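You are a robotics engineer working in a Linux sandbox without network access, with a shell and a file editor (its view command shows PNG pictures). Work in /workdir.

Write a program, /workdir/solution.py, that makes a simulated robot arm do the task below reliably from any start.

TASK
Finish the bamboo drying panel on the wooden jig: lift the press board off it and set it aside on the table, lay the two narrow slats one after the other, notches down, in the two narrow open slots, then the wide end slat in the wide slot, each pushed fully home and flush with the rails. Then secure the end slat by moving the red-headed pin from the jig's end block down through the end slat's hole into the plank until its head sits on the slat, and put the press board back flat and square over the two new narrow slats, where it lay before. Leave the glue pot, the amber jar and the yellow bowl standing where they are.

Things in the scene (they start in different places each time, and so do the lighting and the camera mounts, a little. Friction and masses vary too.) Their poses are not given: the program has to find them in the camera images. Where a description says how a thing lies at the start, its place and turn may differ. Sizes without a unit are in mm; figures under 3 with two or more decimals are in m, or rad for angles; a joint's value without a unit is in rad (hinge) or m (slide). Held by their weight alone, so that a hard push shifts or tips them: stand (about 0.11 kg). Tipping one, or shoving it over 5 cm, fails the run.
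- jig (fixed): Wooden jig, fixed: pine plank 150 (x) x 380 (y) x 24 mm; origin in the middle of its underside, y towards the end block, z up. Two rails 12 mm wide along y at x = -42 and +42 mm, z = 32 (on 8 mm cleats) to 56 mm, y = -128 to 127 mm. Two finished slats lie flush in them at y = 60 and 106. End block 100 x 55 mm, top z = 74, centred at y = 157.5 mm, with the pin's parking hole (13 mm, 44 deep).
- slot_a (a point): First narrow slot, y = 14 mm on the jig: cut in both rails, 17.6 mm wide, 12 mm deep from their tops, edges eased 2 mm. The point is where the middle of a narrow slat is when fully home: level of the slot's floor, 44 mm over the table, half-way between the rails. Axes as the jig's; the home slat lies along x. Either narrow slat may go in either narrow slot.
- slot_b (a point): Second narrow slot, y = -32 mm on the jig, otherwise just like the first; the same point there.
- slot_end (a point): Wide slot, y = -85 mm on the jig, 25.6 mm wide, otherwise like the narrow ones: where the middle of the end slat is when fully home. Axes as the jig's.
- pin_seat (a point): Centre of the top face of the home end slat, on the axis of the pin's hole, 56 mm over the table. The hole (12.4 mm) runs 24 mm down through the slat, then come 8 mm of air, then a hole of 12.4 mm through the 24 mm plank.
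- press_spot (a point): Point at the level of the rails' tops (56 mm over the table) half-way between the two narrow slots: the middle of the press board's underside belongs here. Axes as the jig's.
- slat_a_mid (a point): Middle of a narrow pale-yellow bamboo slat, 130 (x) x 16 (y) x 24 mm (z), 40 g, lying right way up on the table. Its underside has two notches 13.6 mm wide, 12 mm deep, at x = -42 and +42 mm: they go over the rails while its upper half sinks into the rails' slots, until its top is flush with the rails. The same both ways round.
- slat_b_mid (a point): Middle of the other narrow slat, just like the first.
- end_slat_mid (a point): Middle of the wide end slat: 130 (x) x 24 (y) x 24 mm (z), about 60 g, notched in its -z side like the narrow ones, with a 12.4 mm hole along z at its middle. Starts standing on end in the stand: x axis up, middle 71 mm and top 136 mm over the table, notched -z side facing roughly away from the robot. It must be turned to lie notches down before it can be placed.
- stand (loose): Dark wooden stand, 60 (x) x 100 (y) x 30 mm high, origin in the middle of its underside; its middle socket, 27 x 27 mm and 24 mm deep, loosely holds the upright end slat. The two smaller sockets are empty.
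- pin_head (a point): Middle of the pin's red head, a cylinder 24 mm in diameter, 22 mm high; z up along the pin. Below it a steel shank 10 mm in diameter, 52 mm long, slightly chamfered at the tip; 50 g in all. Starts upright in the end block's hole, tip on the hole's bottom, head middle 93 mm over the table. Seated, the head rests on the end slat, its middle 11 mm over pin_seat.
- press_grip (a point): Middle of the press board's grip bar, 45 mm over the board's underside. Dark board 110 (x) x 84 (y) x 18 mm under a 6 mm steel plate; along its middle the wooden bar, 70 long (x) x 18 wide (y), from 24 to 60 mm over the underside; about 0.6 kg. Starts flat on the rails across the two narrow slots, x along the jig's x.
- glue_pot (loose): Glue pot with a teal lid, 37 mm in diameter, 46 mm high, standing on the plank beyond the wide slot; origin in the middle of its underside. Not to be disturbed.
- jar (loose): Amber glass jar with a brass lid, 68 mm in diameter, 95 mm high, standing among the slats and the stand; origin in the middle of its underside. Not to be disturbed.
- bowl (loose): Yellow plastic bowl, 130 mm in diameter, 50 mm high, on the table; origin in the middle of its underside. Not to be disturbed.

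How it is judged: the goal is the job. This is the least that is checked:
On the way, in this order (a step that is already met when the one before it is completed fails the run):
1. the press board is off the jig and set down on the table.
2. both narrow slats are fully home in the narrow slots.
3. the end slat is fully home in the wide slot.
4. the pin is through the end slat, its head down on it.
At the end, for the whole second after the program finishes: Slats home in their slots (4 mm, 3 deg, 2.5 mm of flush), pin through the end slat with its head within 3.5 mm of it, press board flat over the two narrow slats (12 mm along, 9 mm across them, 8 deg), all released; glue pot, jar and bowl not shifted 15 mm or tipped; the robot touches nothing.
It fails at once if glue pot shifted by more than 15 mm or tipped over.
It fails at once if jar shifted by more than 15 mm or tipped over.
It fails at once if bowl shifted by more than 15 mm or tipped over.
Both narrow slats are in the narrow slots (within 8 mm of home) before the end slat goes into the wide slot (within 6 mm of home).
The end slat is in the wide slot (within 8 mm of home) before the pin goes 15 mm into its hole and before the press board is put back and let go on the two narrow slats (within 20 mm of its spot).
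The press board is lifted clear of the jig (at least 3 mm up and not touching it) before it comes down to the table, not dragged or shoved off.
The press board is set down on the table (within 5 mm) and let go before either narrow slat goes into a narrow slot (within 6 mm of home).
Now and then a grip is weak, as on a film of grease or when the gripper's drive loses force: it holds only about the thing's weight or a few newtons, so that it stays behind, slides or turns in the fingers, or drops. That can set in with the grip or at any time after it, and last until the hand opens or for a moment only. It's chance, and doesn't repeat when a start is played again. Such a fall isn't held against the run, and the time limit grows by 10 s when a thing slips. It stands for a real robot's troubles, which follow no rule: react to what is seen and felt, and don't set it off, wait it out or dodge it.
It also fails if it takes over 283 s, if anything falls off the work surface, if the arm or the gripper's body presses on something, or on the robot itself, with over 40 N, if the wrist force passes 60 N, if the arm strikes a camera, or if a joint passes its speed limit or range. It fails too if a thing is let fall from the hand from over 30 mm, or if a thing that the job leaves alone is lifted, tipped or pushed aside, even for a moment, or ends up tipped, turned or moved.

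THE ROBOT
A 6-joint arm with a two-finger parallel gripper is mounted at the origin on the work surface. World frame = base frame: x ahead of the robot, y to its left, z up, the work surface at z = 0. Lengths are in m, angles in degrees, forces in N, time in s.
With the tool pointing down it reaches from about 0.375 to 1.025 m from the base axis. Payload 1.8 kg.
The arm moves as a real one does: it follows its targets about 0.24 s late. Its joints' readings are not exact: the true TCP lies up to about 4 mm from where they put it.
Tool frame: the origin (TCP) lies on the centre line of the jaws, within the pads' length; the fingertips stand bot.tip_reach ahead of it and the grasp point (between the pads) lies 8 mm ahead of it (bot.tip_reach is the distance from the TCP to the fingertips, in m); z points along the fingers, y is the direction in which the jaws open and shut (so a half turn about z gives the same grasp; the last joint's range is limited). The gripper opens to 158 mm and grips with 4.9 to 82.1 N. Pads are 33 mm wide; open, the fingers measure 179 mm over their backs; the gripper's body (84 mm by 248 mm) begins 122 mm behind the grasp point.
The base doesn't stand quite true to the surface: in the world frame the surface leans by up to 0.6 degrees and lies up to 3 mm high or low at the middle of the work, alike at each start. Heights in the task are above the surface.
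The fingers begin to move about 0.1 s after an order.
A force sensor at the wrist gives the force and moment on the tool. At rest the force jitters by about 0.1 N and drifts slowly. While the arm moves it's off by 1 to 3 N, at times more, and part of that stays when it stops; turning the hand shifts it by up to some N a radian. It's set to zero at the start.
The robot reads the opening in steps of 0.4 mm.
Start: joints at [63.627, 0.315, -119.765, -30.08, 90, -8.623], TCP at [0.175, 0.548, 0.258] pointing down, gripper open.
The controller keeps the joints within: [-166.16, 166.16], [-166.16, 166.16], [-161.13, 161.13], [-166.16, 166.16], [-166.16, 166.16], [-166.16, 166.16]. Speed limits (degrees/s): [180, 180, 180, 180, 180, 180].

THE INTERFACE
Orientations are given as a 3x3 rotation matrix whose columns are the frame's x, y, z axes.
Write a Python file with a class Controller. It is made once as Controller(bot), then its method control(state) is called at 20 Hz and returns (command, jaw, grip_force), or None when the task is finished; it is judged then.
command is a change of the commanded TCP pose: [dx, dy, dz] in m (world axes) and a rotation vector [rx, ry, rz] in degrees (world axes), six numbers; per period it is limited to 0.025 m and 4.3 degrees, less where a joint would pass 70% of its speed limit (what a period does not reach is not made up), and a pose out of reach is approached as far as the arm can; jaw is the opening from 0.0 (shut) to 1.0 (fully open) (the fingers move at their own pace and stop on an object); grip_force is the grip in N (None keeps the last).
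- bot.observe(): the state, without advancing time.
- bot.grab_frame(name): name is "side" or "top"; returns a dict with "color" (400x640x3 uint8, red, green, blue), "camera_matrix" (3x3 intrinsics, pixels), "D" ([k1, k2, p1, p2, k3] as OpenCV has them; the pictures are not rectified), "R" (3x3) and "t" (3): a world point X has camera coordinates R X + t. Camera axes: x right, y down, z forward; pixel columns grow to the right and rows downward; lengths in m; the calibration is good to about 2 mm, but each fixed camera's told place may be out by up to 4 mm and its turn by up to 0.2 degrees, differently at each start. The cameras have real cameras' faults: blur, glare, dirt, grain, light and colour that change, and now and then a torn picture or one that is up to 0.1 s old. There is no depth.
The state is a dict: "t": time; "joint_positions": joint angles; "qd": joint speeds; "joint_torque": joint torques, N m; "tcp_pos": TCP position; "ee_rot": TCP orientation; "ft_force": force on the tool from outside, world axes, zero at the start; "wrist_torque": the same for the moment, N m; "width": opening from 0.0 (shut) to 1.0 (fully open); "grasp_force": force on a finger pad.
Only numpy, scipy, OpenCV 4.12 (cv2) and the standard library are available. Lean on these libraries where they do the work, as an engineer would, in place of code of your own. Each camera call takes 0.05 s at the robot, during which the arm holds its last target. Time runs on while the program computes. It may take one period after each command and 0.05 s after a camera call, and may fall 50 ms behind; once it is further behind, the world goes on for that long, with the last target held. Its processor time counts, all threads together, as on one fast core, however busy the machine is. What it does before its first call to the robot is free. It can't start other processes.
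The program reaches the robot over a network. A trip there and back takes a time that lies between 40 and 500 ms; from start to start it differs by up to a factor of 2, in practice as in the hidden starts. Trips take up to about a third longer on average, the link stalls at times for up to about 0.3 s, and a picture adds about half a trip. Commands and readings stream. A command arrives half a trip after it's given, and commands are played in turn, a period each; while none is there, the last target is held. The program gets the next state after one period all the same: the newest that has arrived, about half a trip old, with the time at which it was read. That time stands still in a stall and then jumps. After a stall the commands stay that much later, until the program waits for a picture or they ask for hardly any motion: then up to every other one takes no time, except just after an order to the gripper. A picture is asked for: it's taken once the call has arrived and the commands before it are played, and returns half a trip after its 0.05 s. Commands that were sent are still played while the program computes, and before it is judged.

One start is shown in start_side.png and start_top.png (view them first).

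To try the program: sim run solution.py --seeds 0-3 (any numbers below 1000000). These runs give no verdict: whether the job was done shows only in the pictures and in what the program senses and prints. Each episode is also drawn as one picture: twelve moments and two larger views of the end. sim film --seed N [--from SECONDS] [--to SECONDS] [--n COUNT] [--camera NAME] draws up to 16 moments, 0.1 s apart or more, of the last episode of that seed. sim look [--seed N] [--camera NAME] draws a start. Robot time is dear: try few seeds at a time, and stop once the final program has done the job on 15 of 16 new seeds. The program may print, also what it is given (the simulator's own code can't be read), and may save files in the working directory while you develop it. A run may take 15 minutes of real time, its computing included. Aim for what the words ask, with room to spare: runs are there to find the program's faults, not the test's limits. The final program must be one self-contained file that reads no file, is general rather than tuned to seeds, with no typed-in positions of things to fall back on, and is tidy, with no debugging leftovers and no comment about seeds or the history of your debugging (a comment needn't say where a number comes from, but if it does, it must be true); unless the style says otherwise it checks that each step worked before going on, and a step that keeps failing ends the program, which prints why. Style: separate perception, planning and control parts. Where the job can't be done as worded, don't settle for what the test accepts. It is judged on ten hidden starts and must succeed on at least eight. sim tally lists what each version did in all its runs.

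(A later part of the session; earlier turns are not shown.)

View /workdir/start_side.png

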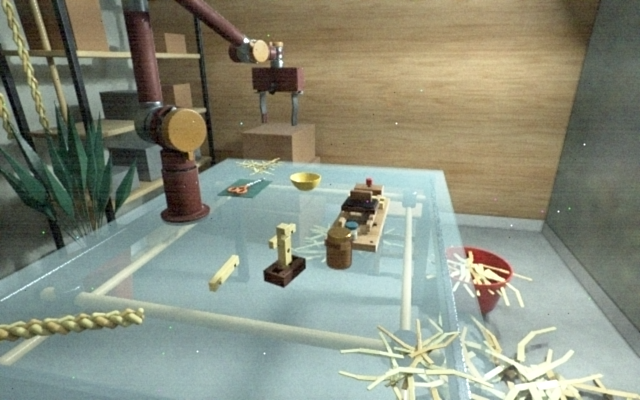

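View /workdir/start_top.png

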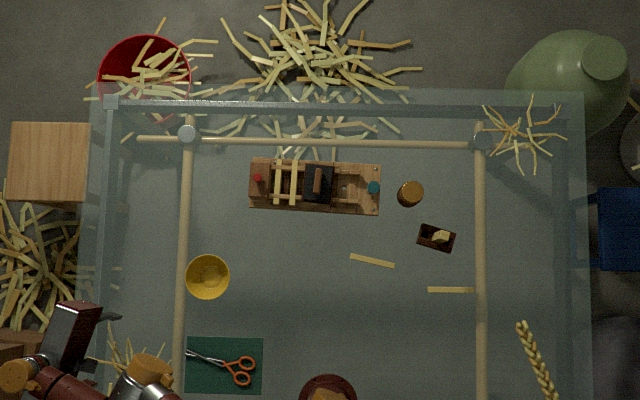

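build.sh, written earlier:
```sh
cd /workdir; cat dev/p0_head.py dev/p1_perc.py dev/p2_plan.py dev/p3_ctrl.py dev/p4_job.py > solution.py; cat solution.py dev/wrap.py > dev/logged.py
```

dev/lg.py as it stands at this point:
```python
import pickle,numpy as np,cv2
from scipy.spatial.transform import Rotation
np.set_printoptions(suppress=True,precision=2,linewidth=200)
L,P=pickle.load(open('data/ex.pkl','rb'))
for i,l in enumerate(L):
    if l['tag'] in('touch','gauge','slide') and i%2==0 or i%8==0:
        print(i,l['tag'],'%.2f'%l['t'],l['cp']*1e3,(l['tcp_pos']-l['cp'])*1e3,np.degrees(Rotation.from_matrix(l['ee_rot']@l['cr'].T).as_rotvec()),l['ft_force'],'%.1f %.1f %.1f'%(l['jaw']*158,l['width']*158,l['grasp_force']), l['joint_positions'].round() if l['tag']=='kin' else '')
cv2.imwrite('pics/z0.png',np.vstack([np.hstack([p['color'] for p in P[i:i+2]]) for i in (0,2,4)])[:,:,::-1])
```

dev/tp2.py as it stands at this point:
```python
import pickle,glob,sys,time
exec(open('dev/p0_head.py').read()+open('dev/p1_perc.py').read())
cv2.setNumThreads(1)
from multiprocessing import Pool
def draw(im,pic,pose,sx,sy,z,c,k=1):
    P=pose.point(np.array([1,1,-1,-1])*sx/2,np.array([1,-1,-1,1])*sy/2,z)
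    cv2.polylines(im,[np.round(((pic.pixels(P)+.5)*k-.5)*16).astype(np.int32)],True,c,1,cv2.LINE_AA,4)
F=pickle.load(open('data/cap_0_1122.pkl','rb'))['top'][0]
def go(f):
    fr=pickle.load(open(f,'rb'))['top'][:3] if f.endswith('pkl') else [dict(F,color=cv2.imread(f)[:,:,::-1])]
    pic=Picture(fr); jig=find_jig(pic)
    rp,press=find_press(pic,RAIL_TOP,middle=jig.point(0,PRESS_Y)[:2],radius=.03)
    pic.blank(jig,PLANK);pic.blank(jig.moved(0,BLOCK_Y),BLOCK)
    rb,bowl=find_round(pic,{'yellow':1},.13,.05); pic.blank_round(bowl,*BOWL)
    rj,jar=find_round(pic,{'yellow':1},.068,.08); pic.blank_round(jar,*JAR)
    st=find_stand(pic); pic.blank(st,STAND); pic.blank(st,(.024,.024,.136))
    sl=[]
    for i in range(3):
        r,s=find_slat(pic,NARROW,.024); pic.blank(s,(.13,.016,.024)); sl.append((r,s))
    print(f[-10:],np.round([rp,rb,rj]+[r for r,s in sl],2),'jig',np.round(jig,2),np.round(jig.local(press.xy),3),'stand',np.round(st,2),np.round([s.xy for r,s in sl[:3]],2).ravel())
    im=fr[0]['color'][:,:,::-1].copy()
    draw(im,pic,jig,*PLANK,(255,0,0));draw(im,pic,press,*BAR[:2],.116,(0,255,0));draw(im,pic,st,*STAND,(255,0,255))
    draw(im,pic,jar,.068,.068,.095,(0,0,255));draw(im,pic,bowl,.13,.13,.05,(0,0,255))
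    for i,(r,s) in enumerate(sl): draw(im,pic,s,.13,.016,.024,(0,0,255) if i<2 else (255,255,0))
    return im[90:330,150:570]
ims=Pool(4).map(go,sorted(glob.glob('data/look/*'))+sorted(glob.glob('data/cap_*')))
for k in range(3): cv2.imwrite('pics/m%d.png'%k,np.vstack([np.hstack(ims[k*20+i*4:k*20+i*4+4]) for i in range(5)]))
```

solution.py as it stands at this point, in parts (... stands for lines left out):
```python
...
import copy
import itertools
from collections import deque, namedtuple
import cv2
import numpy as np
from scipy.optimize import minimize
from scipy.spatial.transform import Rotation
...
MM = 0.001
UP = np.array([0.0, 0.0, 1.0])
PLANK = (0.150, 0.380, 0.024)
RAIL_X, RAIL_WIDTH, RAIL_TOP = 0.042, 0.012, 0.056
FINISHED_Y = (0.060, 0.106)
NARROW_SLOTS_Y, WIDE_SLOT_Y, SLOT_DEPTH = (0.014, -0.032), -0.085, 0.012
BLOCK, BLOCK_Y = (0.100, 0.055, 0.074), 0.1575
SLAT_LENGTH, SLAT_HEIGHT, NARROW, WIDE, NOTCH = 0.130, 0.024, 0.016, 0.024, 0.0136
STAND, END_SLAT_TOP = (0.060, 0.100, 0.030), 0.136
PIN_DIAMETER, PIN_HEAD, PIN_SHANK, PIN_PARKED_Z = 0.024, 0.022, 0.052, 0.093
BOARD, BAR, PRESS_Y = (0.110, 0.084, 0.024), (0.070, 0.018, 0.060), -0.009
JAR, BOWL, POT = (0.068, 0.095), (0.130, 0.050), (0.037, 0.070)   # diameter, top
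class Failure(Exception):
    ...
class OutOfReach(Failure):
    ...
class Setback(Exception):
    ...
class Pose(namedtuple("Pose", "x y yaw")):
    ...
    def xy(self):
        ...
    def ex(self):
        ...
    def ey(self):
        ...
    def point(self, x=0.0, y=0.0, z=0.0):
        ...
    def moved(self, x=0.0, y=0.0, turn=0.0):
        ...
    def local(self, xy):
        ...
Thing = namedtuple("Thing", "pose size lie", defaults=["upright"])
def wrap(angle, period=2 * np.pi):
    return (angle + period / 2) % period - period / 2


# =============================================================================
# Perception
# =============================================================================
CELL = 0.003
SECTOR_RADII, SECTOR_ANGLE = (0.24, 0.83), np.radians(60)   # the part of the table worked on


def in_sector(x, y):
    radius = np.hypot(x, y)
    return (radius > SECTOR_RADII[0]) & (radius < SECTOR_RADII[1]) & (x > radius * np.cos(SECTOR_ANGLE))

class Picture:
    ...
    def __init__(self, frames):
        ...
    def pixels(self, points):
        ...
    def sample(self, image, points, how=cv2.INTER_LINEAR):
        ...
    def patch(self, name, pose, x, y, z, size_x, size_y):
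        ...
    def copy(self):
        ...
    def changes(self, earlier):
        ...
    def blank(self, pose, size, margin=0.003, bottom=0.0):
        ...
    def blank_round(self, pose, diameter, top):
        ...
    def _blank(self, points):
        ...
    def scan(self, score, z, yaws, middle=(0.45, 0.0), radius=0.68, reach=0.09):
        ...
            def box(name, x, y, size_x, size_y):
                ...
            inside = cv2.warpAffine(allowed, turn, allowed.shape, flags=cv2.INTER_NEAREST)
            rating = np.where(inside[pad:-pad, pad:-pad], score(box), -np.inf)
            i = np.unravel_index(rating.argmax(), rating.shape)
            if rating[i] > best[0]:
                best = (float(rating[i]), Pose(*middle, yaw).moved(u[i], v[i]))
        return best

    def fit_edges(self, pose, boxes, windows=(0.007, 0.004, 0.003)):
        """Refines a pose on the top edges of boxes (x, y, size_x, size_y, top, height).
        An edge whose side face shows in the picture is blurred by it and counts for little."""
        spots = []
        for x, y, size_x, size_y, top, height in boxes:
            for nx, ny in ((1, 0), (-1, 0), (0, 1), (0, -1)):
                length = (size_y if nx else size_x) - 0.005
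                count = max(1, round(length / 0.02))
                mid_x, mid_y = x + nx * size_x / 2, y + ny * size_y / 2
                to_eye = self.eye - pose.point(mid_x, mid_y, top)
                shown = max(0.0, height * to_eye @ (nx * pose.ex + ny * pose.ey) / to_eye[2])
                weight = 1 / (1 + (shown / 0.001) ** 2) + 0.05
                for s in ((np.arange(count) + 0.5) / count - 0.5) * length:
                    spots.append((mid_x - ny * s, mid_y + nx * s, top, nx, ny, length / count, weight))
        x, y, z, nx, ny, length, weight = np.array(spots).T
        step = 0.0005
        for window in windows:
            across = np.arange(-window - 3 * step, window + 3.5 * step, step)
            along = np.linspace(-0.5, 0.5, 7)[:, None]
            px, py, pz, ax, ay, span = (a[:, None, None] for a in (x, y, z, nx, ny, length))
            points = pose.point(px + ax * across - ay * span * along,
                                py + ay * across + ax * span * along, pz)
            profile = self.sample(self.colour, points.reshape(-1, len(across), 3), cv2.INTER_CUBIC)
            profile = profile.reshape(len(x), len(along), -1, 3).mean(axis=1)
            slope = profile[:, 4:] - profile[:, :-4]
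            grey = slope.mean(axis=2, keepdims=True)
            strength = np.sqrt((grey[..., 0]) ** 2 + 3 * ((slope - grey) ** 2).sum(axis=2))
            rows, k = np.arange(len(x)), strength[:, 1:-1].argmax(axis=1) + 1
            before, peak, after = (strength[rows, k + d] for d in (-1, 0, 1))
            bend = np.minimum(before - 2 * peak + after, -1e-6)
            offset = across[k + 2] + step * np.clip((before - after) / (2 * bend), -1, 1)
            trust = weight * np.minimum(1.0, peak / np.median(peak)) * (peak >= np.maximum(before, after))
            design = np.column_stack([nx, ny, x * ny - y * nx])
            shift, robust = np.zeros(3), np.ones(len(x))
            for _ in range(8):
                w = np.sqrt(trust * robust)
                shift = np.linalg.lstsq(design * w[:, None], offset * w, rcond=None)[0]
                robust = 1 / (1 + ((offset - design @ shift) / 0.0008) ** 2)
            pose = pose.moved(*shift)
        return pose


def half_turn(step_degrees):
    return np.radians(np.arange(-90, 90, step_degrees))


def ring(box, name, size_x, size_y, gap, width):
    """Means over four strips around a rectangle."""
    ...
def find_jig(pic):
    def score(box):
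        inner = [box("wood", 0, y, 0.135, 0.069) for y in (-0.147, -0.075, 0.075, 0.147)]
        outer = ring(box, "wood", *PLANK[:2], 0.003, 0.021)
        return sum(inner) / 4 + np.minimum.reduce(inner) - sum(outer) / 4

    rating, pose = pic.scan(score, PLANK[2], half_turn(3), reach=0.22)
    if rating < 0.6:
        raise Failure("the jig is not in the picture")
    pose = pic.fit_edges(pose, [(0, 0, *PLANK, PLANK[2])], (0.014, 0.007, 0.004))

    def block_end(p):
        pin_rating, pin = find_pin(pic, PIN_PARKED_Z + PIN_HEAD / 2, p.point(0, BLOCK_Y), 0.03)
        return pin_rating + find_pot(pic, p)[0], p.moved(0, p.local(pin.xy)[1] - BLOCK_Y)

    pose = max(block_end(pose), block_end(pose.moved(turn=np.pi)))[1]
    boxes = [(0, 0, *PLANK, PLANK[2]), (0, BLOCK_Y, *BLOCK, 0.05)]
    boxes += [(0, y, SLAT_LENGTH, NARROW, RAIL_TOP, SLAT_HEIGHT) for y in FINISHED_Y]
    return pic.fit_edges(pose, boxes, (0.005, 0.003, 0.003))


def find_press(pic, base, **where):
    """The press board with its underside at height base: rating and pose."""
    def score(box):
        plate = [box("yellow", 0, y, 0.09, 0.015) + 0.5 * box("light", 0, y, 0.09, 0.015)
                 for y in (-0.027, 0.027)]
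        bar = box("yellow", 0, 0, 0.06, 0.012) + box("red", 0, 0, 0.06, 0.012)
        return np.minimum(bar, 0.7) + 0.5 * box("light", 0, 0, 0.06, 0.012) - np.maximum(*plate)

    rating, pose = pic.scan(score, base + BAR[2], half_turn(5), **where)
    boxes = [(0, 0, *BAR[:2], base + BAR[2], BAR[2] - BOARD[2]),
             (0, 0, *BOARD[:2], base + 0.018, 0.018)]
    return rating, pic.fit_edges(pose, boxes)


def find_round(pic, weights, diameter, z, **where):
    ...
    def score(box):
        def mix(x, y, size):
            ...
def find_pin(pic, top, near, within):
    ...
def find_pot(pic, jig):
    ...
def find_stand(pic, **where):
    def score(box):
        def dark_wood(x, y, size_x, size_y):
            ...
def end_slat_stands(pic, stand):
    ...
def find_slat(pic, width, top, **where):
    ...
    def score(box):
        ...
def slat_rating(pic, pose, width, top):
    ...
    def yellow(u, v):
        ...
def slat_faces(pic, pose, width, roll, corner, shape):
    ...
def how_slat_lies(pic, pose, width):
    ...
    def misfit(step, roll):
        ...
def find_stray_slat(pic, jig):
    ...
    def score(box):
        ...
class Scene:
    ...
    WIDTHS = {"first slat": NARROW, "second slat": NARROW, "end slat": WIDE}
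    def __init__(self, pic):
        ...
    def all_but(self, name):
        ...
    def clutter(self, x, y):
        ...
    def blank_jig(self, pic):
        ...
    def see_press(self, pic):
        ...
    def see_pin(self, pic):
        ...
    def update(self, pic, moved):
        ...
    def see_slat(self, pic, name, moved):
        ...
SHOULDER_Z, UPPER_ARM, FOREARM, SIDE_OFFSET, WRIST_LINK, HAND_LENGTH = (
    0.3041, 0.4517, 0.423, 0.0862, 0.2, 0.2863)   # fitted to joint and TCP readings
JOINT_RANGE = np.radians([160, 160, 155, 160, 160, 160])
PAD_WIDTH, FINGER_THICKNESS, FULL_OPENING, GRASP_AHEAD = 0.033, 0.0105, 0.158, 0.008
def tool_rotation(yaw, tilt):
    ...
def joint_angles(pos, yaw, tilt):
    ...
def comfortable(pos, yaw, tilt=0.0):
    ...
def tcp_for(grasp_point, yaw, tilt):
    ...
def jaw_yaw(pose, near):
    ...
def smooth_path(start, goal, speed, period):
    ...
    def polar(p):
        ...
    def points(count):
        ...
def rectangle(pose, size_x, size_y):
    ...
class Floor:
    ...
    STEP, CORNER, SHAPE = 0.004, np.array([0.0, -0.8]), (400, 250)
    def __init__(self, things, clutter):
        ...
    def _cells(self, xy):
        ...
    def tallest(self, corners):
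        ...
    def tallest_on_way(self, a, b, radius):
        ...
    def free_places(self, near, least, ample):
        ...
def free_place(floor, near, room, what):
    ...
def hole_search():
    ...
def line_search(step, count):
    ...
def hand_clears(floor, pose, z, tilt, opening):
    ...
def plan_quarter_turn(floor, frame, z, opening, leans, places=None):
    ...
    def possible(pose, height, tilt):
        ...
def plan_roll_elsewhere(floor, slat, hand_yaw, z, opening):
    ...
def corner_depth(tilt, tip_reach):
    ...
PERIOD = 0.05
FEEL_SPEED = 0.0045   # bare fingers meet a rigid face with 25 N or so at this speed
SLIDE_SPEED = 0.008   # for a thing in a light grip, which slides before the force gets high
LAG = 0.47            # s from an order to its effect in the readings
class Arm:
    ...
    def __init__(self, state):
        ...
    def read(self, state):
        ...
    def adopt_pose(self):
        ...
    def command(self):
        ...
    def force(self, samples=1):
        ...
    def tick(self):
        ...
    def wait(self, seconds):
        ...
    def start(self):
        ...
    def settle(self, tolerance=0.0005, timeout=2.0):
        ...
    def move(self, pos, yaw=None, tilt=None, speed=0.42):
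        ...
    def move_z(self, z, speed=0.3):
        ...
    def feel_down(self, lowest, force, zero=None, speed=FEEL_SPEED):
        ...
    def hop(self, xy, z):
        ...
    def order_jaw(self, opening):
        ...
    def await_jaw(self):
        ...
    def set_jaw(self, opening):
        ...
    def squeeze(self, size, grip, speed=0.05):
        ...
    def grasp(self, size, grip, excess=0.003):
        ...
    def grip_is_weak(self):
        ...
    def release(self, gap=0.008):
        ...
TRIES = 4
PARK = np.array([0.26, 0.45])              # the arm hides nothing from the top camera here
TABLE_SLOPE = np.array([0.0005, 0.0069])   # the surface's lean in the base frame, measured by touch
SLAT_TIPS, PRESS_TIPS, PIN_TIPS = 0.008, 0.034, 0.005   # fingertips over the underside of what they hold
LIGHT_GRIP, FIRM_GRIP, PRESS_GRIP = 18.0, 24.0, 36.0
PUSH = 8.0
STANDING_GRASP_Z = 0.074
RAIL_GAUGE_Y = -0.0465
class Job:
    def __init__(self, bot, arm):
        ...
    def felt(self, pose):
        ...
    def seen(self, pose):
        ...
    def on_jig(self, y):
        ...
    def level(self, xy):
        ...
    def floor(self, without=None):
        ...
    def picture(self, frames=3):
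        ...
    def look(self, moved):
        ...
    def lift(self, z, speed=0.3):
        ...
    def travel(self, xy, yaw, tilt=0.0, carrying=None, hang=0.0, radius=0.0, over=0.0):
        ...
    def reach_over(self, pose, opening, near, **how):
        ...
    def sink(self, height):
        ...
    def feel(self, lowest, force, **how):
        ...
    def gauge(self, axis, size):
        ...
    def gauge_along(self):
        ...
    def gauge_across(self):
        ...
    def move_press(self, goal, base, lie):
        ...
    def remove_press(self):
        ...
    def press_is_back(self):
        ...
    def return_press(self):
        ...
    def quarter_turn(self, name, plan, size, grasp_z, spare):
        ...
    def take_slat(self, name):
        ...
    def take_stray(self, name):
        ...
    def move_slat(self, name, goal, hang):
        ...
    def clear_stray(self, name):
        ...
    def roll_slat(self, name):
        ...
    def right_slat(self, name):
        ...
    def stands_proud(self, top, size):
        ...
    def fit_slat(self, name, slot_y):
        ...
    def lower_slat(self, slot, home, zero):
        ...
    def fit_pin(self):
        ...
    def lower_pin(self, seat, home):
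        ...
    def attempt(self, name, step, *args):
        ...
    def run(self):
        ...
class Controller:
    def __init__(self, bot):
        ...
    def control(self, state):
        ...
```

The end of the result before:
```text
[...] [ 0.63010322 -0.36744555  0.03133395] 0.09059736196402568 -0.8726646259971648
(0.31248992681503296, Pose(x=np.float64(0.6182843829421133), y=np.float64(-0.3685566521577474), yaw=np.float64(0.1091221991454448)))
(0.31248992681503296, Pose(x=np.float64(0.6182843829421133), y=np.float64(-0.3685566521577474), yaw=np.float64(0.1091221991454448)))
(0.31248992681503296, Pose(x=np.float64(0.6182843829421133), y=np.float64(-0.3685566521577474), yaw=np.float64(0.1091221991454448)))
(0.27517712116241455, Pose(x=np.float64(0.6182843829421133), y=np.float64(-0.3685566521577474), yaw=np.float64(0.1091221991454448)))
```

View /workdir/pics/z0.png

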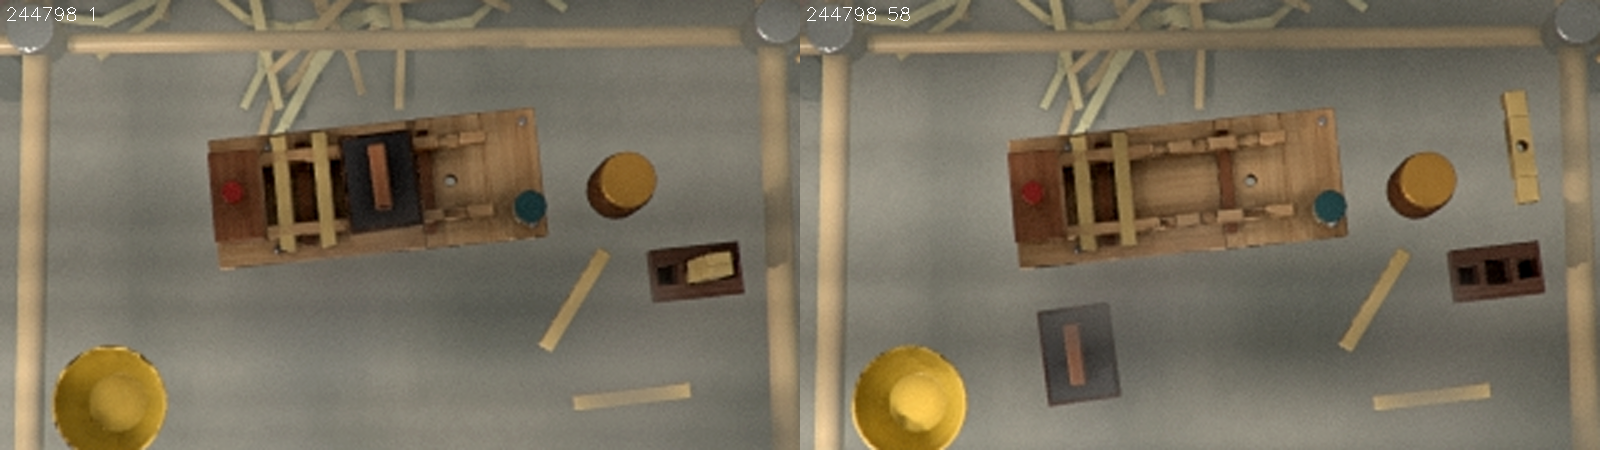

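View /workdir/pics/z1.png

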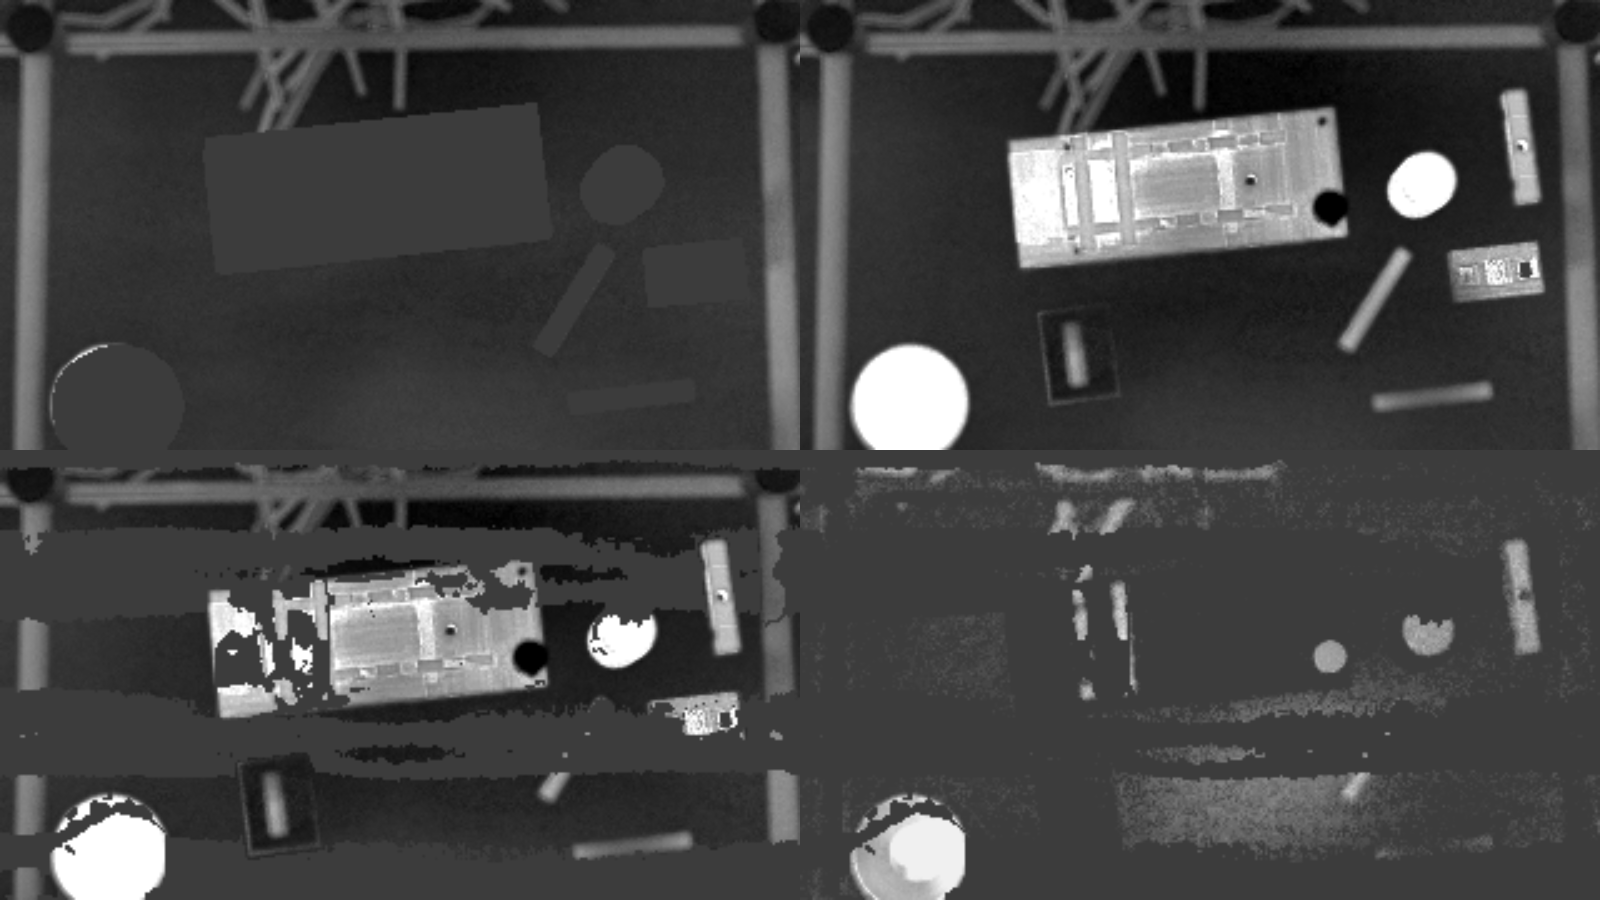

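```bash
cd /workdir && cat > dev/dbg22b.py <<'E'
import pickle,sys,glob,numpy as np,cv2
sys.path.insert(0,'.')
import solution as S
for f in sorted(glob.glob('data/run_*.pkl')):
    L,P=pickle.load(open(f,'rb')); ts=sorted({t for t,n,f in P})
    if len(ts)<2: continue
    pic=lambda i:S.Picture([f for t,n,f in P if t==ts[i] and n=='top'])
    try: sc=S.Scene(pic(0))
    except Exception as e: print(f,e); continue
    out=[]
    for n in ('first slat','second slat'):
        o=sc.things[n].pose
        for i in (0,1):
            p=pic(i); sc.blank_jig(p); r,q=S.find_slat(p,S.NARROW,S.SLAT_HEIGHT,middle=o.xy,radius=.03)
            out.append('%.3f(%.1f)'%(r,np.linalg.norm(q.xy-o.xy)*1e3))
    print(f[9:-4],*out)
E
python3 dev/dbg22b.py; ls data | head -80 | tr '\n' ' '; ls dev
```

```text
107549 0.345(0.0) 0.354(0.2) 0.357(0.0) 0.356(0.0)
108663 0.347(0.1) 0.356(0.2) 0.327(0.1) 0.316(0.1)
147411 0.339(0.0) 0.334(0.1) 0.313(0.0) 0.317(0.1)
158062 0.309(0.0) 0.311(0.1) 0.271(0.0) 0.269(0.1)
178321 0.304(0.0) 0.305(0.1) 0.284(0.2) 0.280(0.2)
183977 0.266(0.0) 0.258(0.0) 0.184(0.1) 0.174(0.4)
209863 0.333(0.1) 0.341(0.1) 0.336(0.0) 0.305(0.1)
218087 0.285(0.0) 0.286(0.1) 0.286(0.0) 0.289(0.0)
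235141 0.250(0.0) 0.205(0.4) 0.217(0.0) 0.261(0.2)
244798 0.266(0.2) 0.274(0.6) 0.113(0.0) 0.114(0.2)
24762 0.301(0.0) 0.297(0.0) 0.330(0.0) 0.330(0.1)
280245 0.320(0.0) 0.324(0.1) 0.315(0.1) 0.315(0.1)
78846 0.326(0.0) 0.323(0.1) 0.326(0.0) 0.328(0.2)
98773 0.344(0.1) -0.010(27.6) 0.332(0.1) -0.005(30.2)
cap_0_1122.pkl cap_10_6055.pkl cap_11_6137.pkl cap_1_1121.pkl cap_2_2156.pkl cap_3_2153.pkl cap_4_2154.pkl cap_5_2152.pkl cap_6_4068.pkl cap_7_4071.pkl cap_8_4174.pkl cap_9_4178.pkl ex.pkl look old run_107549.pkl run_108663.pkl run_147411.pkl run_158062.pkl run_178321.pkl run_183977.pkl run_209863.pkl run_218087.pkl run_235141.pkl run_244798.pkl run_24762.pkl run_280245.pkl run_78846.pkl run_98773.pkl build.sh
cap.py
dbg22.py
dbg22b.py
ex.py
ex_body.py
feat.py
hops.py
inj.sh
inj_10.py
inj_16.py
inj_17.py
inj_7.py
inj_8.py
kin.py
lg.py
logged.py
looks.py
mock.py
p0_head.py
p1_perc.py
p2_plan.py
p3_ctrl.py
p4_job.py
p4_job_dbg.py
pf.py
pl.py
pz.py
roll.py
seg.py
short.py
show.py
tl.py
tl2.py
tl3.py
tl4.py
tp.py
tp2.py
wrap.py
zoom.py
```

```bash
cd /workdir && ls data/look | wc -l; ls data/look | head; cat dev/pl.py; cat dev/mock.py | head -40
```

```text
48
100.png
101.png
102.png
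103.png
104.png
105.png
106.png
107.png
108.png
109.png
import pickle,glob,numpy as np
np.set_printoptions(suppress=True,precision=1,linewidth=200)
rows=[]
for k,f in enumerate(sorted(glob.glob('data/run_*'))):
    L,P=pickle.load(open(f,'rb')); T=[]
    for a,b in zip(L,L[1:]):
        if a['tag'].endswith('feel_down') and not b['tag'].endswith('feel_down'):
            t=a['tag']; h=None
            if 'gauge_along' in t: h=56
            elif 'pick_slat' in t: h=0
            elif 'remove_press' in t and 'touch' in t: h=80
            elif 'return_press' in t and 'touch' in t: h=24
            elif 'push_down' in t: h=78 if 'pin' in t else 56
            if h is not None: T.append((*b['tcp_pos'][:2]*1e3,b['tcp_pos'][2]*1e3-19-h))
    T=np.array(T)
    if len(T)>5:
        A=np.c_[np.ones(len(T)),(T[:,:2]-[550,0])/1e3]; c=np.linalg.lstsq(A,T[:,2],rcond=None)[0]; print(f,c,T[:,2]-A@c)
    else: print(f,T.ravel())
import pickle,glob,sys,time,io,contextlib,traceback
sys.path.insert(0,'.')
import solution as S
from solution import *
from multiprocessing import Pool
cv2.setNumThreads(1)
F=pickle.load(open('data/cap_0_1122.pkl','rb'))['top'][0]
class MA(Arm):
    def __init__(s):
        s.pos=np.array([.175,.548,.258]); s.yaw=1.26; s.tilt=0.; s.jaw=s.width=.158; s.state={'t':0}; s.q=[]; s.held=None; s.n=0
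    at=property(lambda s:s.pos)
    def tick(s):
        s.n+=1
        s.q.append([*s.pos,s.yaw,s.tilt]); yield
    def nop(s,*a,**k):
        s.width=s.jaw
        return; yield
    wait=settle=start=await_jaw=nop
    def force(s,n=1): return np.array([0,0,-5. if s.held else 0])
    def grip_is_weak(s): return False
    def squeeze(s,size,*a,**k):
        s.jaw=s.width=size
        return; yield
    def feel_down(s,lowest,*a,**k):
        s.pos=np.array([*s.pos[:2],lowest+(.010 if not hasattr(s,'first') else .003)]); s.first=1
        return s.pos[2]; yield
class B:
    tip_reach=.019
def go(a):
    f,mode=a
    fr=pickle.load(open(f,'rb'))['top'][:3] if f.endswith('pkl') else [dict(F,color=cv2.imread(f)[:,:,::-1])]
    arm=MA(); b=B(); b.grab_frame=lambda n:fr[0]; j=Job(b,arm)
    def upd(s,pic,moved):
        if mode and moved==mode and not hasattr(s,'did') : s.did=1; s.things[moved]=s.things[moved]._replace(lie='side',pose=s.things[moved].pose.moved(turn=np.pi*np.random.randint(2)))
    Scene.update=upd; j.picture=lambda n=3:Picture(fr) if j.scene is None else None
    out=io.StringIO(); t=time.time(); res='ok'
    try:
        with contextlib.redirect_stdout(out):
            for _ in j.run(): pass
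    except Exception as e: res=repr(e)+traceback.format_exc()[-300:]*(not isinstance(e,Failure))
```

```bash
cd /workdir && time (for s in $(seq 200 299); do f=$(sim look --seed $s --camera top | sed 's/.*: //' | tail -1); mv $f data/look/$s.png; done); ls data/look | wc -l; python3 -c "
import cv2;print(cv2.imread('data/look/200.png').shape,cv2.imread('data/look/100.png').shape)"; nproc
```

```bash
cd /workdir && cat > dev/margins.py <<'E'
import pickle,glob,sys
sys.path.insert(0,'.')
import solution as S
from solution import *
from multiprocessing import Pool
cv2.setNumThreads(1)
F=pickle.load(open('data/cap_0_1122.pkl','rb'))['top'][0]
def frames(f):
    if 'cap_' in f: return pickle.load(open(f,'rb'))['top'][:5]
    if 'run_' in f:
        L,P=pickle.load(open(f,'rb')); return [q for t,n,q in P if t==P[0][0] and n=='top']
    return [dict(F,color=cv2.imread(f)[:,:,::-1])]
def go(f):
    rec=[]; o=S.find_slat
    def fs(*a,**k):
        r=o(*a,**k); rec.append(r); return r
    S.find_slat=fs
    try:
        pic=Picture(frames(f)); sc=Scene(pic); fs(pic,NARROW,SLAT_HEIGHT)
        pr=find_press(Picture(frames(f)),RAIL_TOP,middle=sc.things['press'].pose.xy,radius=.02)[0]
        res=(f,[r[0] for r in rec],sc.pin_rating,pr,'',[r[1] for r in rec])
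    except Failure as e: res=(f,[r[0] for r in rec],0,0,str(e),[])
    S.find_slat=o
    return res
if __name__=='__main__':
    R=Pool().map(go,sorted(glob.glob('data/look/*')+glob.glob('data/cap_*')+glob.glob('data/run_*')))
    pickle.dump(R,open('/tmp/margins.pkl','wb'))
    for r in R:
        if r[4]: print(r[:5])
    R=[r for r in R if not r[4]]
    for name,key in (('slat',lambda r:min(r[1][:2])),('third',lambda r:-r[1][2]),('gap',lambda r:min(r[1][:2])-r[1][2]),('pin',lambda r:r[2]),('press',lambda r:r[3])):
        print(name,'median %.2f'%np.median([key(r) for r in R]),[(r[0][-10:-4],round(key(r),3)) for r in sorted(R,key=key)[:10]])
E
time python3 dev/margins.py
```

```text
148
(400, 640, 3) (400, 640, 3)
4

real	5m36.099s
user	0m3.453s
sys	0m1.291s
```

```text
('data/look/239.png', [], 0, 0, "the pin stands in neither hole, and this program can't stand a fallen pin up")
('data/look/254.png', [], 0, 0, "the pin stands in neither hole, and this program can't stand a fallen pin up")
('data/look/284.png', [], 0, 0, "the pin stands in neither hole, and this program can't stand a fallen pin up")
slat median 0.30 [('244798', 0.113), ('183977', 0.184), ('ok/123', 0.186), ('ok/134', 0.199), ('ok/267', 0.212), ('235141', 0.217), ('ok/244', 0.218), ('ok/120', 0.218), ('ok/116', 0.225), ('1_6137', 0.226)]
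third median -0.11 [('ok/113', -0.179), ('ok/225', -0.169), ('ok/134', -0.167), ('ok/259', -0.156), ('ok/250', -0.154), ('ok/233', -0.153), ('ok/226', -0.153), ('3_2153', -0.153), ('ok/281', -0.151), ('ok/241', -0.15)]
gap median 0.19 [('244798', 0.012), ('ok/134', 0.032), ('183977', 0.05), ('ok/123', 0.079), ('ok/225', 0.084), ('ok/120', 0.089), ('ok/250', 0.097), ('ok/252', 0.098), ('1_6137', 0.105), ('235141', 0.118)]
pin median 0.46 [('ok/204', 0.136), ('1_1121', 0.217), ('ok/116', 0.223), ('ok/268', 0.23), ('ok/238', 0.239), ('ok/125', 0.265), ('ok/122', 0.267), ('ok/144', 0.309), ('147411', 0.318), ('4_2154', 0.319)]
press median 0.92 [('ok/116', 0.564), ('ok/285', 0.607), ('ok/258', 0.615), ('ok/228', 0.624), ('ok/236', 0.626), ('ok/245', 0.632), ('ok/125', 0.641), ('ok/123', 0.661), ('ok/268', 0.662), ('ok/238', 0.673)]

real	1m50.904s
user	6m42.278s
sys	0m16.940s
```

```bash
cd /workdir && cat > dev/sheet.py <<'E'
import sys,cv2,numpy as np
ims=[]
for s in sys.argv[1:]:
    im=cv2.imread('data/look/%s.png'%s); im=cv2.resize(im[120:300,170:490],None,fx=2.5,fy=2.5,interpolation=2); im=np.clip(im*(110/im.mean()),0,255).astype(np.uint8)
    cv2.putText(im,s,(5,20),0,.6,(255,255,255)); ims.append(im)
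cv2.imwrite('pics/z0.png',np.vstack([np.hstack(ims[i:i+2]) for i in range(0,len(ims),2)]))
E
python3 dev/sheet.py 239 254 284 204 134 123
```

View /workdir/pics/z0.png

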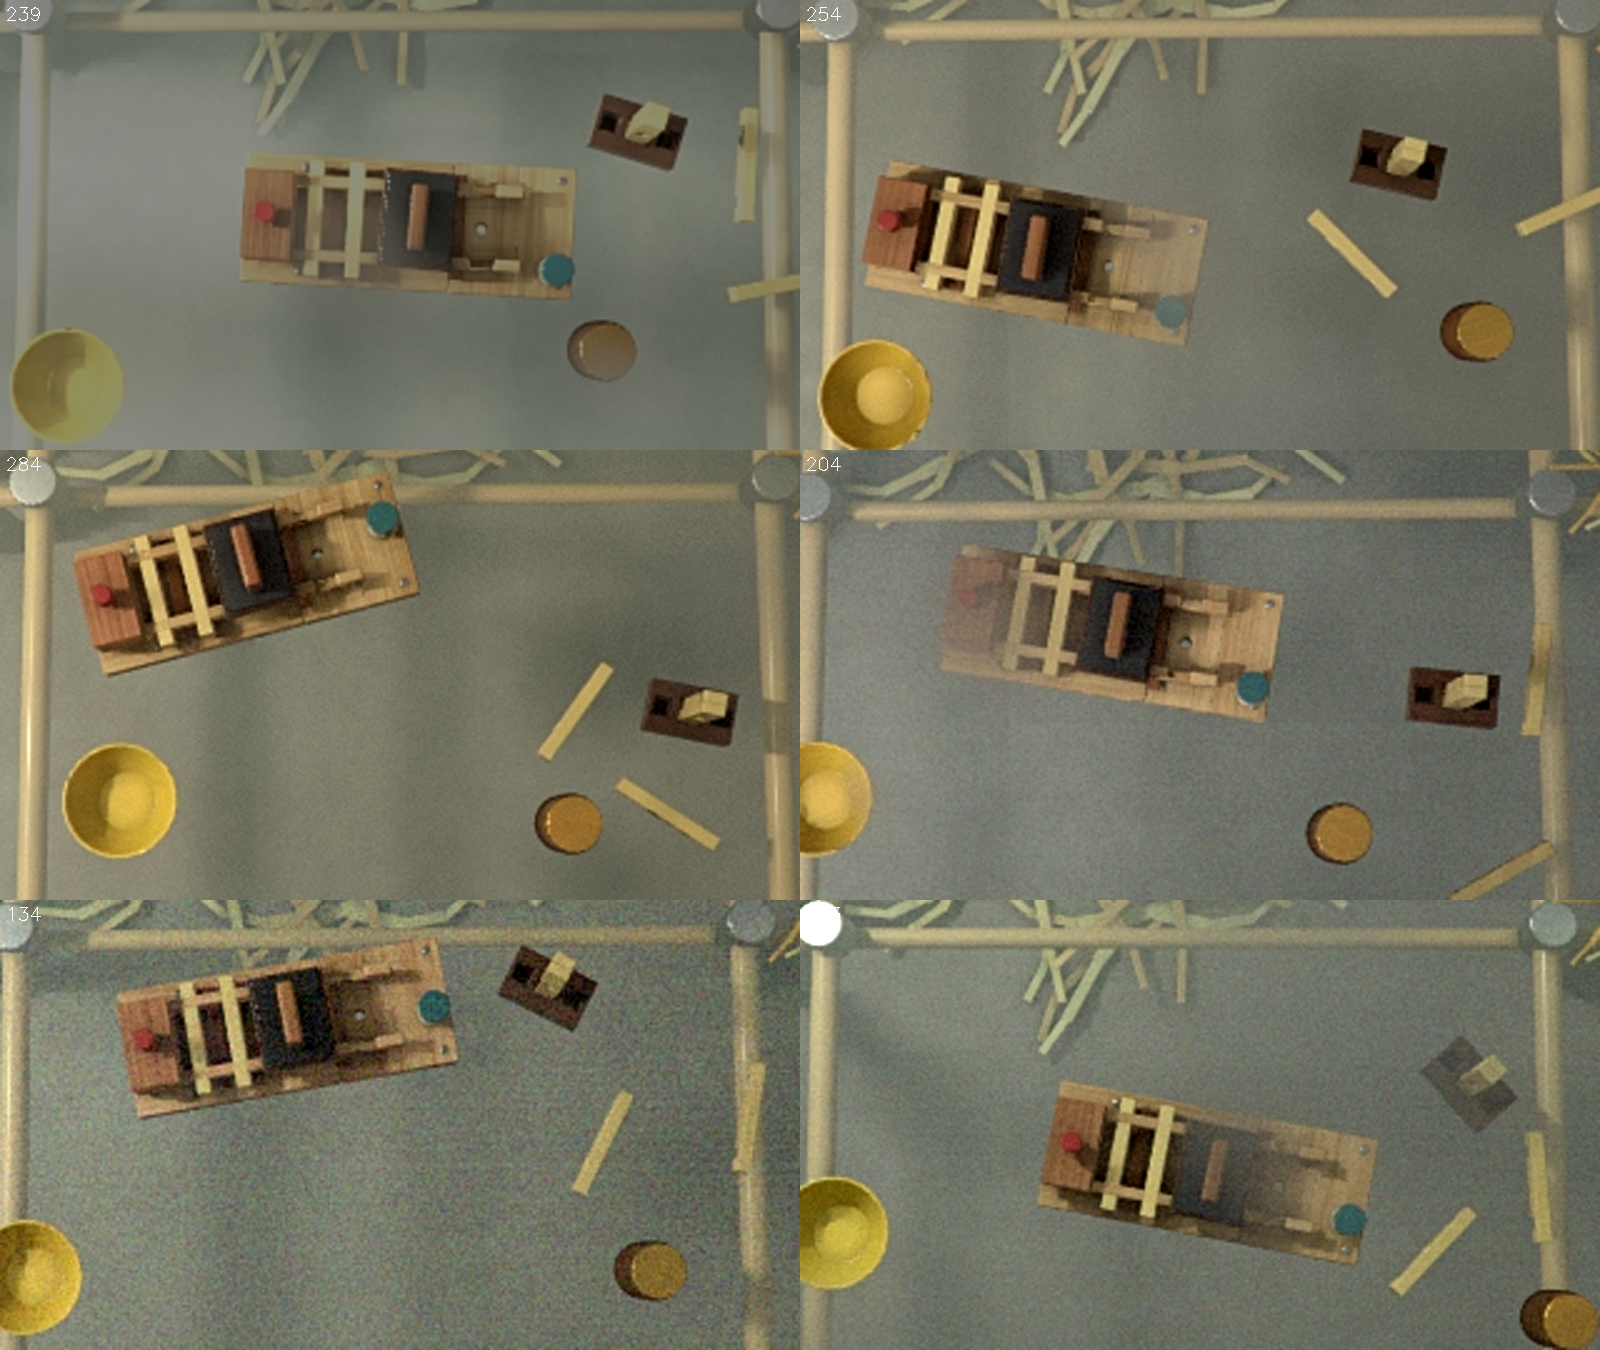

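```bash
cd /workdir && cat > dev/jigfit.py <<'E'
import sys; sys.path.insert(0,'.'); sys.path.insert(0,'dev')
from margins import *
ims=[]
for s in sys.argv[1:]:
    f='data/look/%s.png'%s; pic=Picture(frames(f)); j=find_jig(pic)
    r,h=find_pin(pic,.104,j.point(0,BLOCK_Y),.03); print(s,j,r,np.array(j.local(h.xy))*1e3)
    im=cv2.imread(f); im=cv2.resize(im[120:300,170:490],None,fx=2.5,fy=2.5,interpolation=2); im=np.clip(im*(110/im.mean()),0,255).astype(np.uint8)
    for (x,y,a,b,z) in [(0,0,*PLANK),(0,BLOCK_Y,*BLOCK)]+[(0,y,.13,.016,.056) for y in FINISHED_Y]:
        p=pic.pixels(np.c_[rectangle(j.moved(x,y),a,b),[z]*4]); cv2.polylines(im,[np.round((p-(170,120)+.5)*2.5-.5).astype(np.int32)],True,(255,0,0))
    ims.append(im)
cv2.imwrite('pics/z0.png',np.vstack([np.hstack(ims[i:i+2]) for i in range(0,len(ims),2)]))
E
python3 dev/jigfit.py 239 254 284 204
```

View /workdir/pics/z0.png

```text
239 Pose(x=np.float64(0.5269337439149585), y=np.float64(-0.009066164022687988), yaw=np.float64(-0.019481480282403395)) 0.39029067754745483 [ 14.99715329 157.79220371]
254 Pose(x=np.float64(0.5092976092196213), y=np.float64(0.19779133756661024), yaw=np.float64(-0.20832749916920912)) 0.4344998002052307 [ -0.45324837 145.13898999]
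284 Pose(x=np.float64(0.6535245541079696), y=np.float64(0.17407204504637694), yaw=np.float64(0.28735653131949646)) 0.43949127197265625 [ 11.50795729 154.09898228]
204 Pose(x=np.float64(0.5902820194748712), y=np.float64(0.09879136743697695), yaw=np.float64(-0.18289606835334066)) 0.13627511262893677 [ -0.5456343  160.44996328]
```

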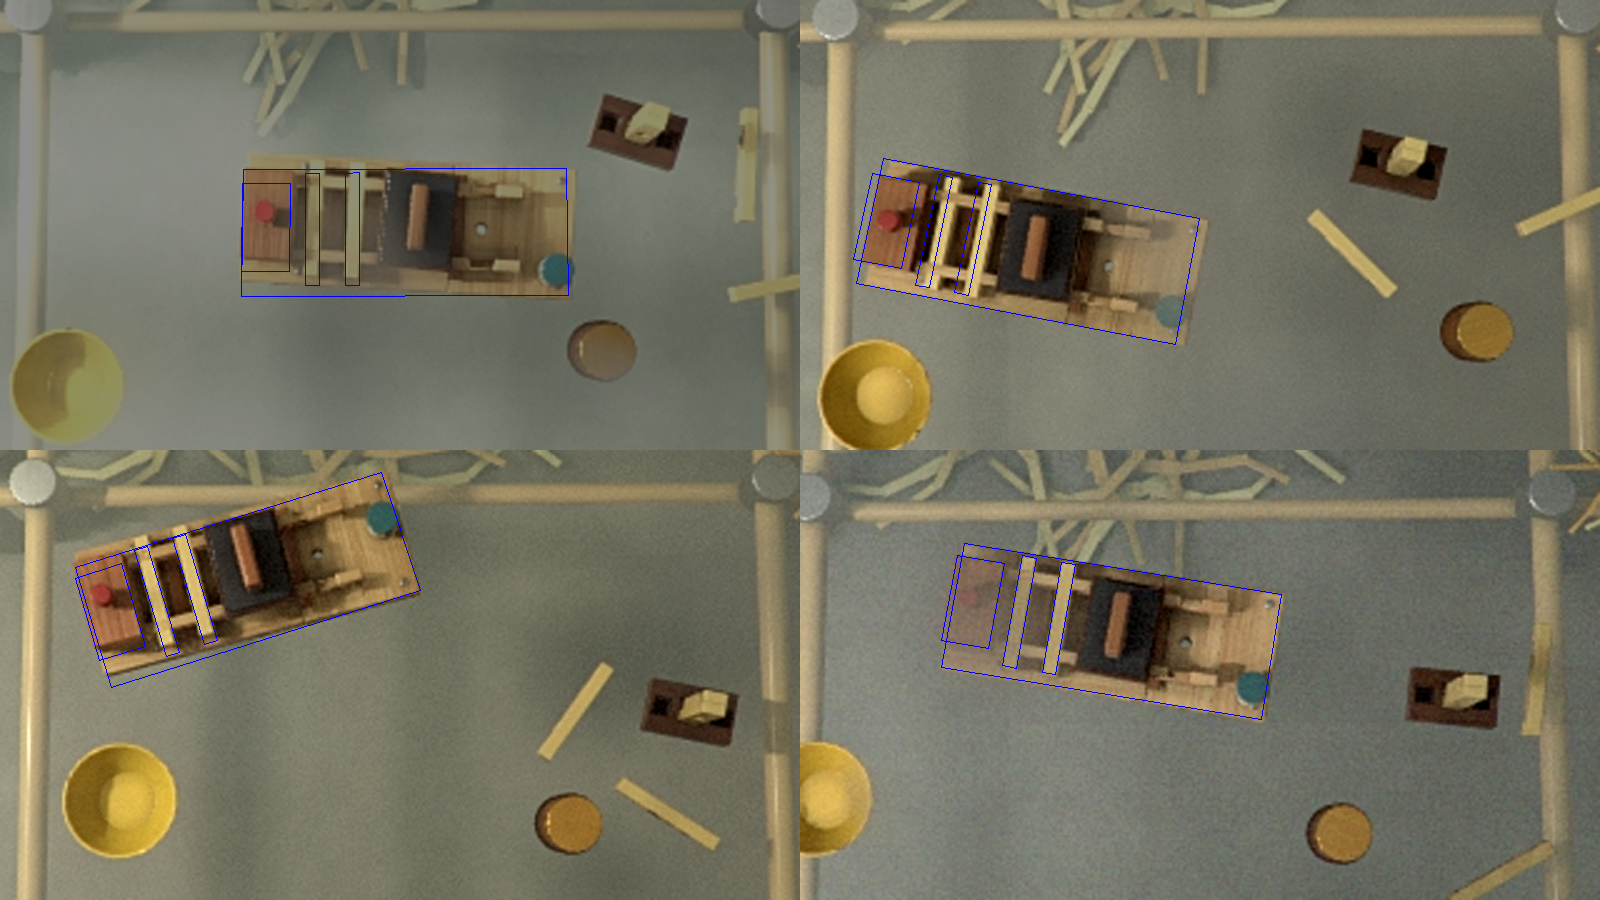

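```bash
cd /workdir && cp solution.py dev/sol_v22.py && python3 - <<'E'
p='dev/p1_perc.py'; s=open(p).read()
old=s[s.index("    def fit_edges("):s.index("def half_turn(")]
new='''    def edge_strength(self, pose, spots, across):
        """How sharply the colour changes at the given distances outwards from each piece of edge."""
        x, y, z, nx, ny, length = (a[:, None, None] for a in spots[:6])
        across = np.concatenate([across[:2] - 2 * EDGE_STEP, across, across[-2:] + 2 * EDGE_STEP])
        along = np.linspace(-0.5, 0.5, 7)[:, None] * length
        points = pose.point(x + nx * across - ny * along, y + ny * across + nx * along, z)
        profile = self.sample(self.colour, points.reshape(-1, len(across), 3), cv2.INTER_CUBIC)
        profile = profile.reshape(len(x), 7, -1, 3).mean(axis=1)
        slope = profile[:, 4:] - profile[:, :-4]
        grey = slope.mean(axis=2, keepdims=True)
        return np.sqrt(grey[..., 0] ** 2 + 3 * ((slope - grey) ** 2).sum(axis=2))

    def vote_edges(self, pose, boxes, shift=0.016, turn=np.radians(4.5)):
        """The pose near a rough one at which all the boxes' top edges together fit best."""
        spots = edge_spots(pose, boxes, self.eye)
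        x, y, _, nx, ny, _, weight = spots
        half = 80
        strength = self.edge_strength(pose, spots, np.arange(-half, half + 1) * EDGE_STEP)
        votes = np.minimum(strength, np.percentile(strength, 90)) * np.sqrt(weight)[:, None]
        shifts = np.linspace(-shift, shift, 23)
        moves = np.stack(np.meshgrid(shifts, shifts, np.linspace(-turn, turn, 23)), axis=-1).reshape(-1, 3)
        index = np.round(moves @ np.array([nx, ny, x * ny - y * nx]) / EDGE_STEP).astype(int) + half
        return pose.moved(*moves[votes[np.arange(len(x)), index.clip(0, 2 * half)].sum(axis=1).argmax()])

    def fit_edges(self, pose, boxes, windows=(0.007, 0.004, 0.003)):
        """Refines a pose on the top edges of boxes."""
        spots = edge_spots(pose, boxes, self.eye)
        x, y, _, nx, ny, _, weight = spots
        design = np.column_stack([nx, ny, x * ny - y * nx])
        for window in windows:
            across = np.arange(-window - EDGE_STEP, window + 1.5 * EDGE_STEP, EDGE_STEP)
            strength = self.edge_strength(pose, spots, across)
            rows, k = np.arange(len(x)), strength[:, 1:-1].argmax(axis=1) + 1
            before, peak, after = (strength[rows, k + d] for d in (-1, 0, 1))
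            bend = np.minimum(before - 2 * peak + after, -1e-6)
            offset = across[k] + EDGE_STEP * np.clip((before - after) / (2 * bend), -1, 1)
            trust = weight * np.minimum(1.0, peak / np.median(peak)) * (peak >= np.maximum(before, after))
            shift, robust = np.zeros(3), np.ones(len(x))
            for _ in range(8):
                w = np.sqrt(trust * robust)
                shift = np.linalg.lstsq(design * w[:, None], offset * w, rcond=None)[0]
                robust = 1 / (1 + ((offset - design @ shift) / 0.0008) ** 2)
            pose = pose.moved(*shift)
        return pose


def edge_spots(pose, boxes, eye):
    """Pieces of the top edges of boxes (x, y, size_x, size_y, top, height): x, y, z, normal, length, weight.
    An edge whose side face shows in the picture is blurred by it and counts for little."""
    spots = []
    for x, y, size_x, size_y, top, height in boxes:
        for nx, ny in ((1, 0), (-1, 0), (0, 1), (0, -1)):
            length = (size_y if nx else size_x) - 0.005
            count = max(1, round(length / 0.02))
            mid_x, mid_y = x + nx * size_x / 2, y + ny * size_y / 2
            to_eye = eye - pose.point(mid_x, mid_y, top)
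            shown = max(0.0, height * to_eye @ (nx * pose.ex + ny * pose.ey) / to_eye[2])
            weight = 1 / (1 + (shown / 0.001) ** 2) + 0.05
            for s in ((np.arange(count) + 0.5) / count - 0.5) * length:
                spots.append((mid_x - ny * s, mid_y + nx * s, top, nx, ny, length / count, weight))
    return np.array(spots).T


'''
s=s.replace(old,new).replace("CELL = 0.003\n","CELL, EDGE_STEP = 0.003, 0.0005\n")
old=s[s.index("    pose = pic.fit_edges(pose, [(0, 0, *PLANK, PLANK[2])], (0.014"):s.index("def find_press(")]
new='''    boxes = [(0, 0, *PLANK, PLANK[2])]
    pose = pic.vote_edges(pose, boxes)

    def block_end(p):
        pin_rating, pin = find_pin(pic, PIN_PARKED_Z + PIN_HEAD / 2, p.point(0, BLOCK_Y), 0.04)
        return pin_rating + find_pot(pic, p)[0], p.moved(*np.subtract(p.local(pin.xy), (0, BLOCK_Y)))

    pose = max(block_end(pose), block_end(pose.moved(turn=np.pi)))[1]
    boxes += [(0, BLOCK_Y, *BLOCK, 0.05)] + [(0, y, SLAT_LENGTH, NARROW, RAIL_TOP, SLAT_HEIGHT) for y in FINISHED_Y]
    return pic.fit_edges(pic.vote_edges(pose, boxes), boxes, (0.004, 0.003, 0.003))


'''
s=s.replace(old,new)
open(p,'w').write(s)
E
sh dev/build.sh; python3 -m pyflakes solution.py
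cat > dev/jigs.py <<'E'
import sys; sys.path.insert(0,'.'); sys.path.insert(0,'dev')
from margins import *
import sol_v22 as O
def go(f):
    out=[]
    for M in (O,S):
        pic=M.Picture(frames(f)); j=M.find_jig(pic); r,h=M.find_pin(pic,.104,j.point(0,BLOCK_Y),.03)
        out.append((j,(np.array(j.local(h.xy))-(0,BLOCK_Y))*1e3))
    return f,out
R=Pool().map(go,sorted(glob.glob('data/look/*')+glob.glob('data/cap_*')+glob.glob('data/run_*')))
np.set_printoptions(precision=1,suppress=True)
for f,((a,ra),(b,rb)) in R:
    d=np.linalg.norm(a.xy-b.xy)*1e3; t=np.degrees(a.yaw-b.yaw)
    if d>.8 or abs(t)>.3 or abs(rb).max()>5: print(f[-12:],'%.1f %.2f'%(d,t),ra,rb)
E
time python3 dev/jigs.py
```

```text
look/103.png 0.0 0.02 [-6.5 -1.7] [-6.5 -1.7]
look/104.png 0.0 -0.01 [-5.1 -4.4] [-5.1 -4.4]
look/114.png 0.2 -0.14 [-6.   0.5] [-6.   0.6]
look/116.png 0.0 -0.00 [-5.8  1.7] [-5.8  1.7]
look/128.png 0.0 -0.00 [-5.8 -3.4] [-5.8 -3.4]
look/134.png 0.0 0.02 [-3.4 -2.5] [-6.4 -2. ]
look/136.png 0.0 0.07 [-6.  -0.5] [-6.  -0.5]
look/140.png 0.0 -0.01 [-4.8 -7. ] [-4.8 -7. ]
look/142.png 0.1 -0.01 [-5.8  1.6] [-5.8  1.6]
look/143.png 0.0 -0.01 [-6.   0.5] [-6.2 -2.5]
look/200.png 0.0 0.01 [-2.4 -3.5] [-5.3 -4.1]
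look/202.png 1.0 0.52 [-0.3 -3. ] [-3.3 -2.7]
look/208.png 0.1 -0.28 [-5.9 -3.2] [-5.9 -3.1]
look/224.png 7.1 1.75 [ 9.4 -0.9] [-2.9 -0.8]
look/228.png 0.0 -0.00 [-5.9 -0.9] [-5.9 -0.9]
look/234.png 0.1 0.03 [-5.4 -4. ] [-5.4 -4. ]
look/239.png 9.8 2.92 [15.   0.3] [-3.  -0.2]
look/242.png 1.1 -0.05 [-1.3 -6.6] [-1.3 -6.6]
look/243.png 9.8 1.03 [ 5.1 -4.3] [-6.5 -1.7]
look/244.png 0.1 0.01 [-6.2 -2.5] [-6.2 -2.5]
look/246.png 0.1 0.03 [-6.5 -5.4] [-6.5 -5.4]
look/248.png 6.0 1.81 [ 5.9 -1. ] [-3.   0.4]
look/252.png 0.0 -0.00 [-6. -3.] [-6. -3.]
look/254.png 9.0 -0.02 [ -0.5 -12.4] [-2.3 -3.6]
look/257.png 0.0 -0.01 [-4.3 -5.1] [-4.3 -5.1]
look/262.png 3.5 1.03 [ 5.9 -1.1] [-0.  0.]
look/272.png 0.0 0.00 [-3.7 -5.6] [-3.7 -5.6]
look/278.png 11.3 0.81 [ 8.9 -3.3] [-3.1 -2.9]
look/284.png 9.0 2.75 [11.5 -3.4] [-3.6 -2.2]
look/287.png 6.3 2.02 [ 8.9 -1.5] [-3.   0.4]
look/292.png 0.1 -0.08 [-6.4 -1.9] [-6.4 -1.9]

real	1m1.967s
user	3m55.142s
sys	0m5.254s
```

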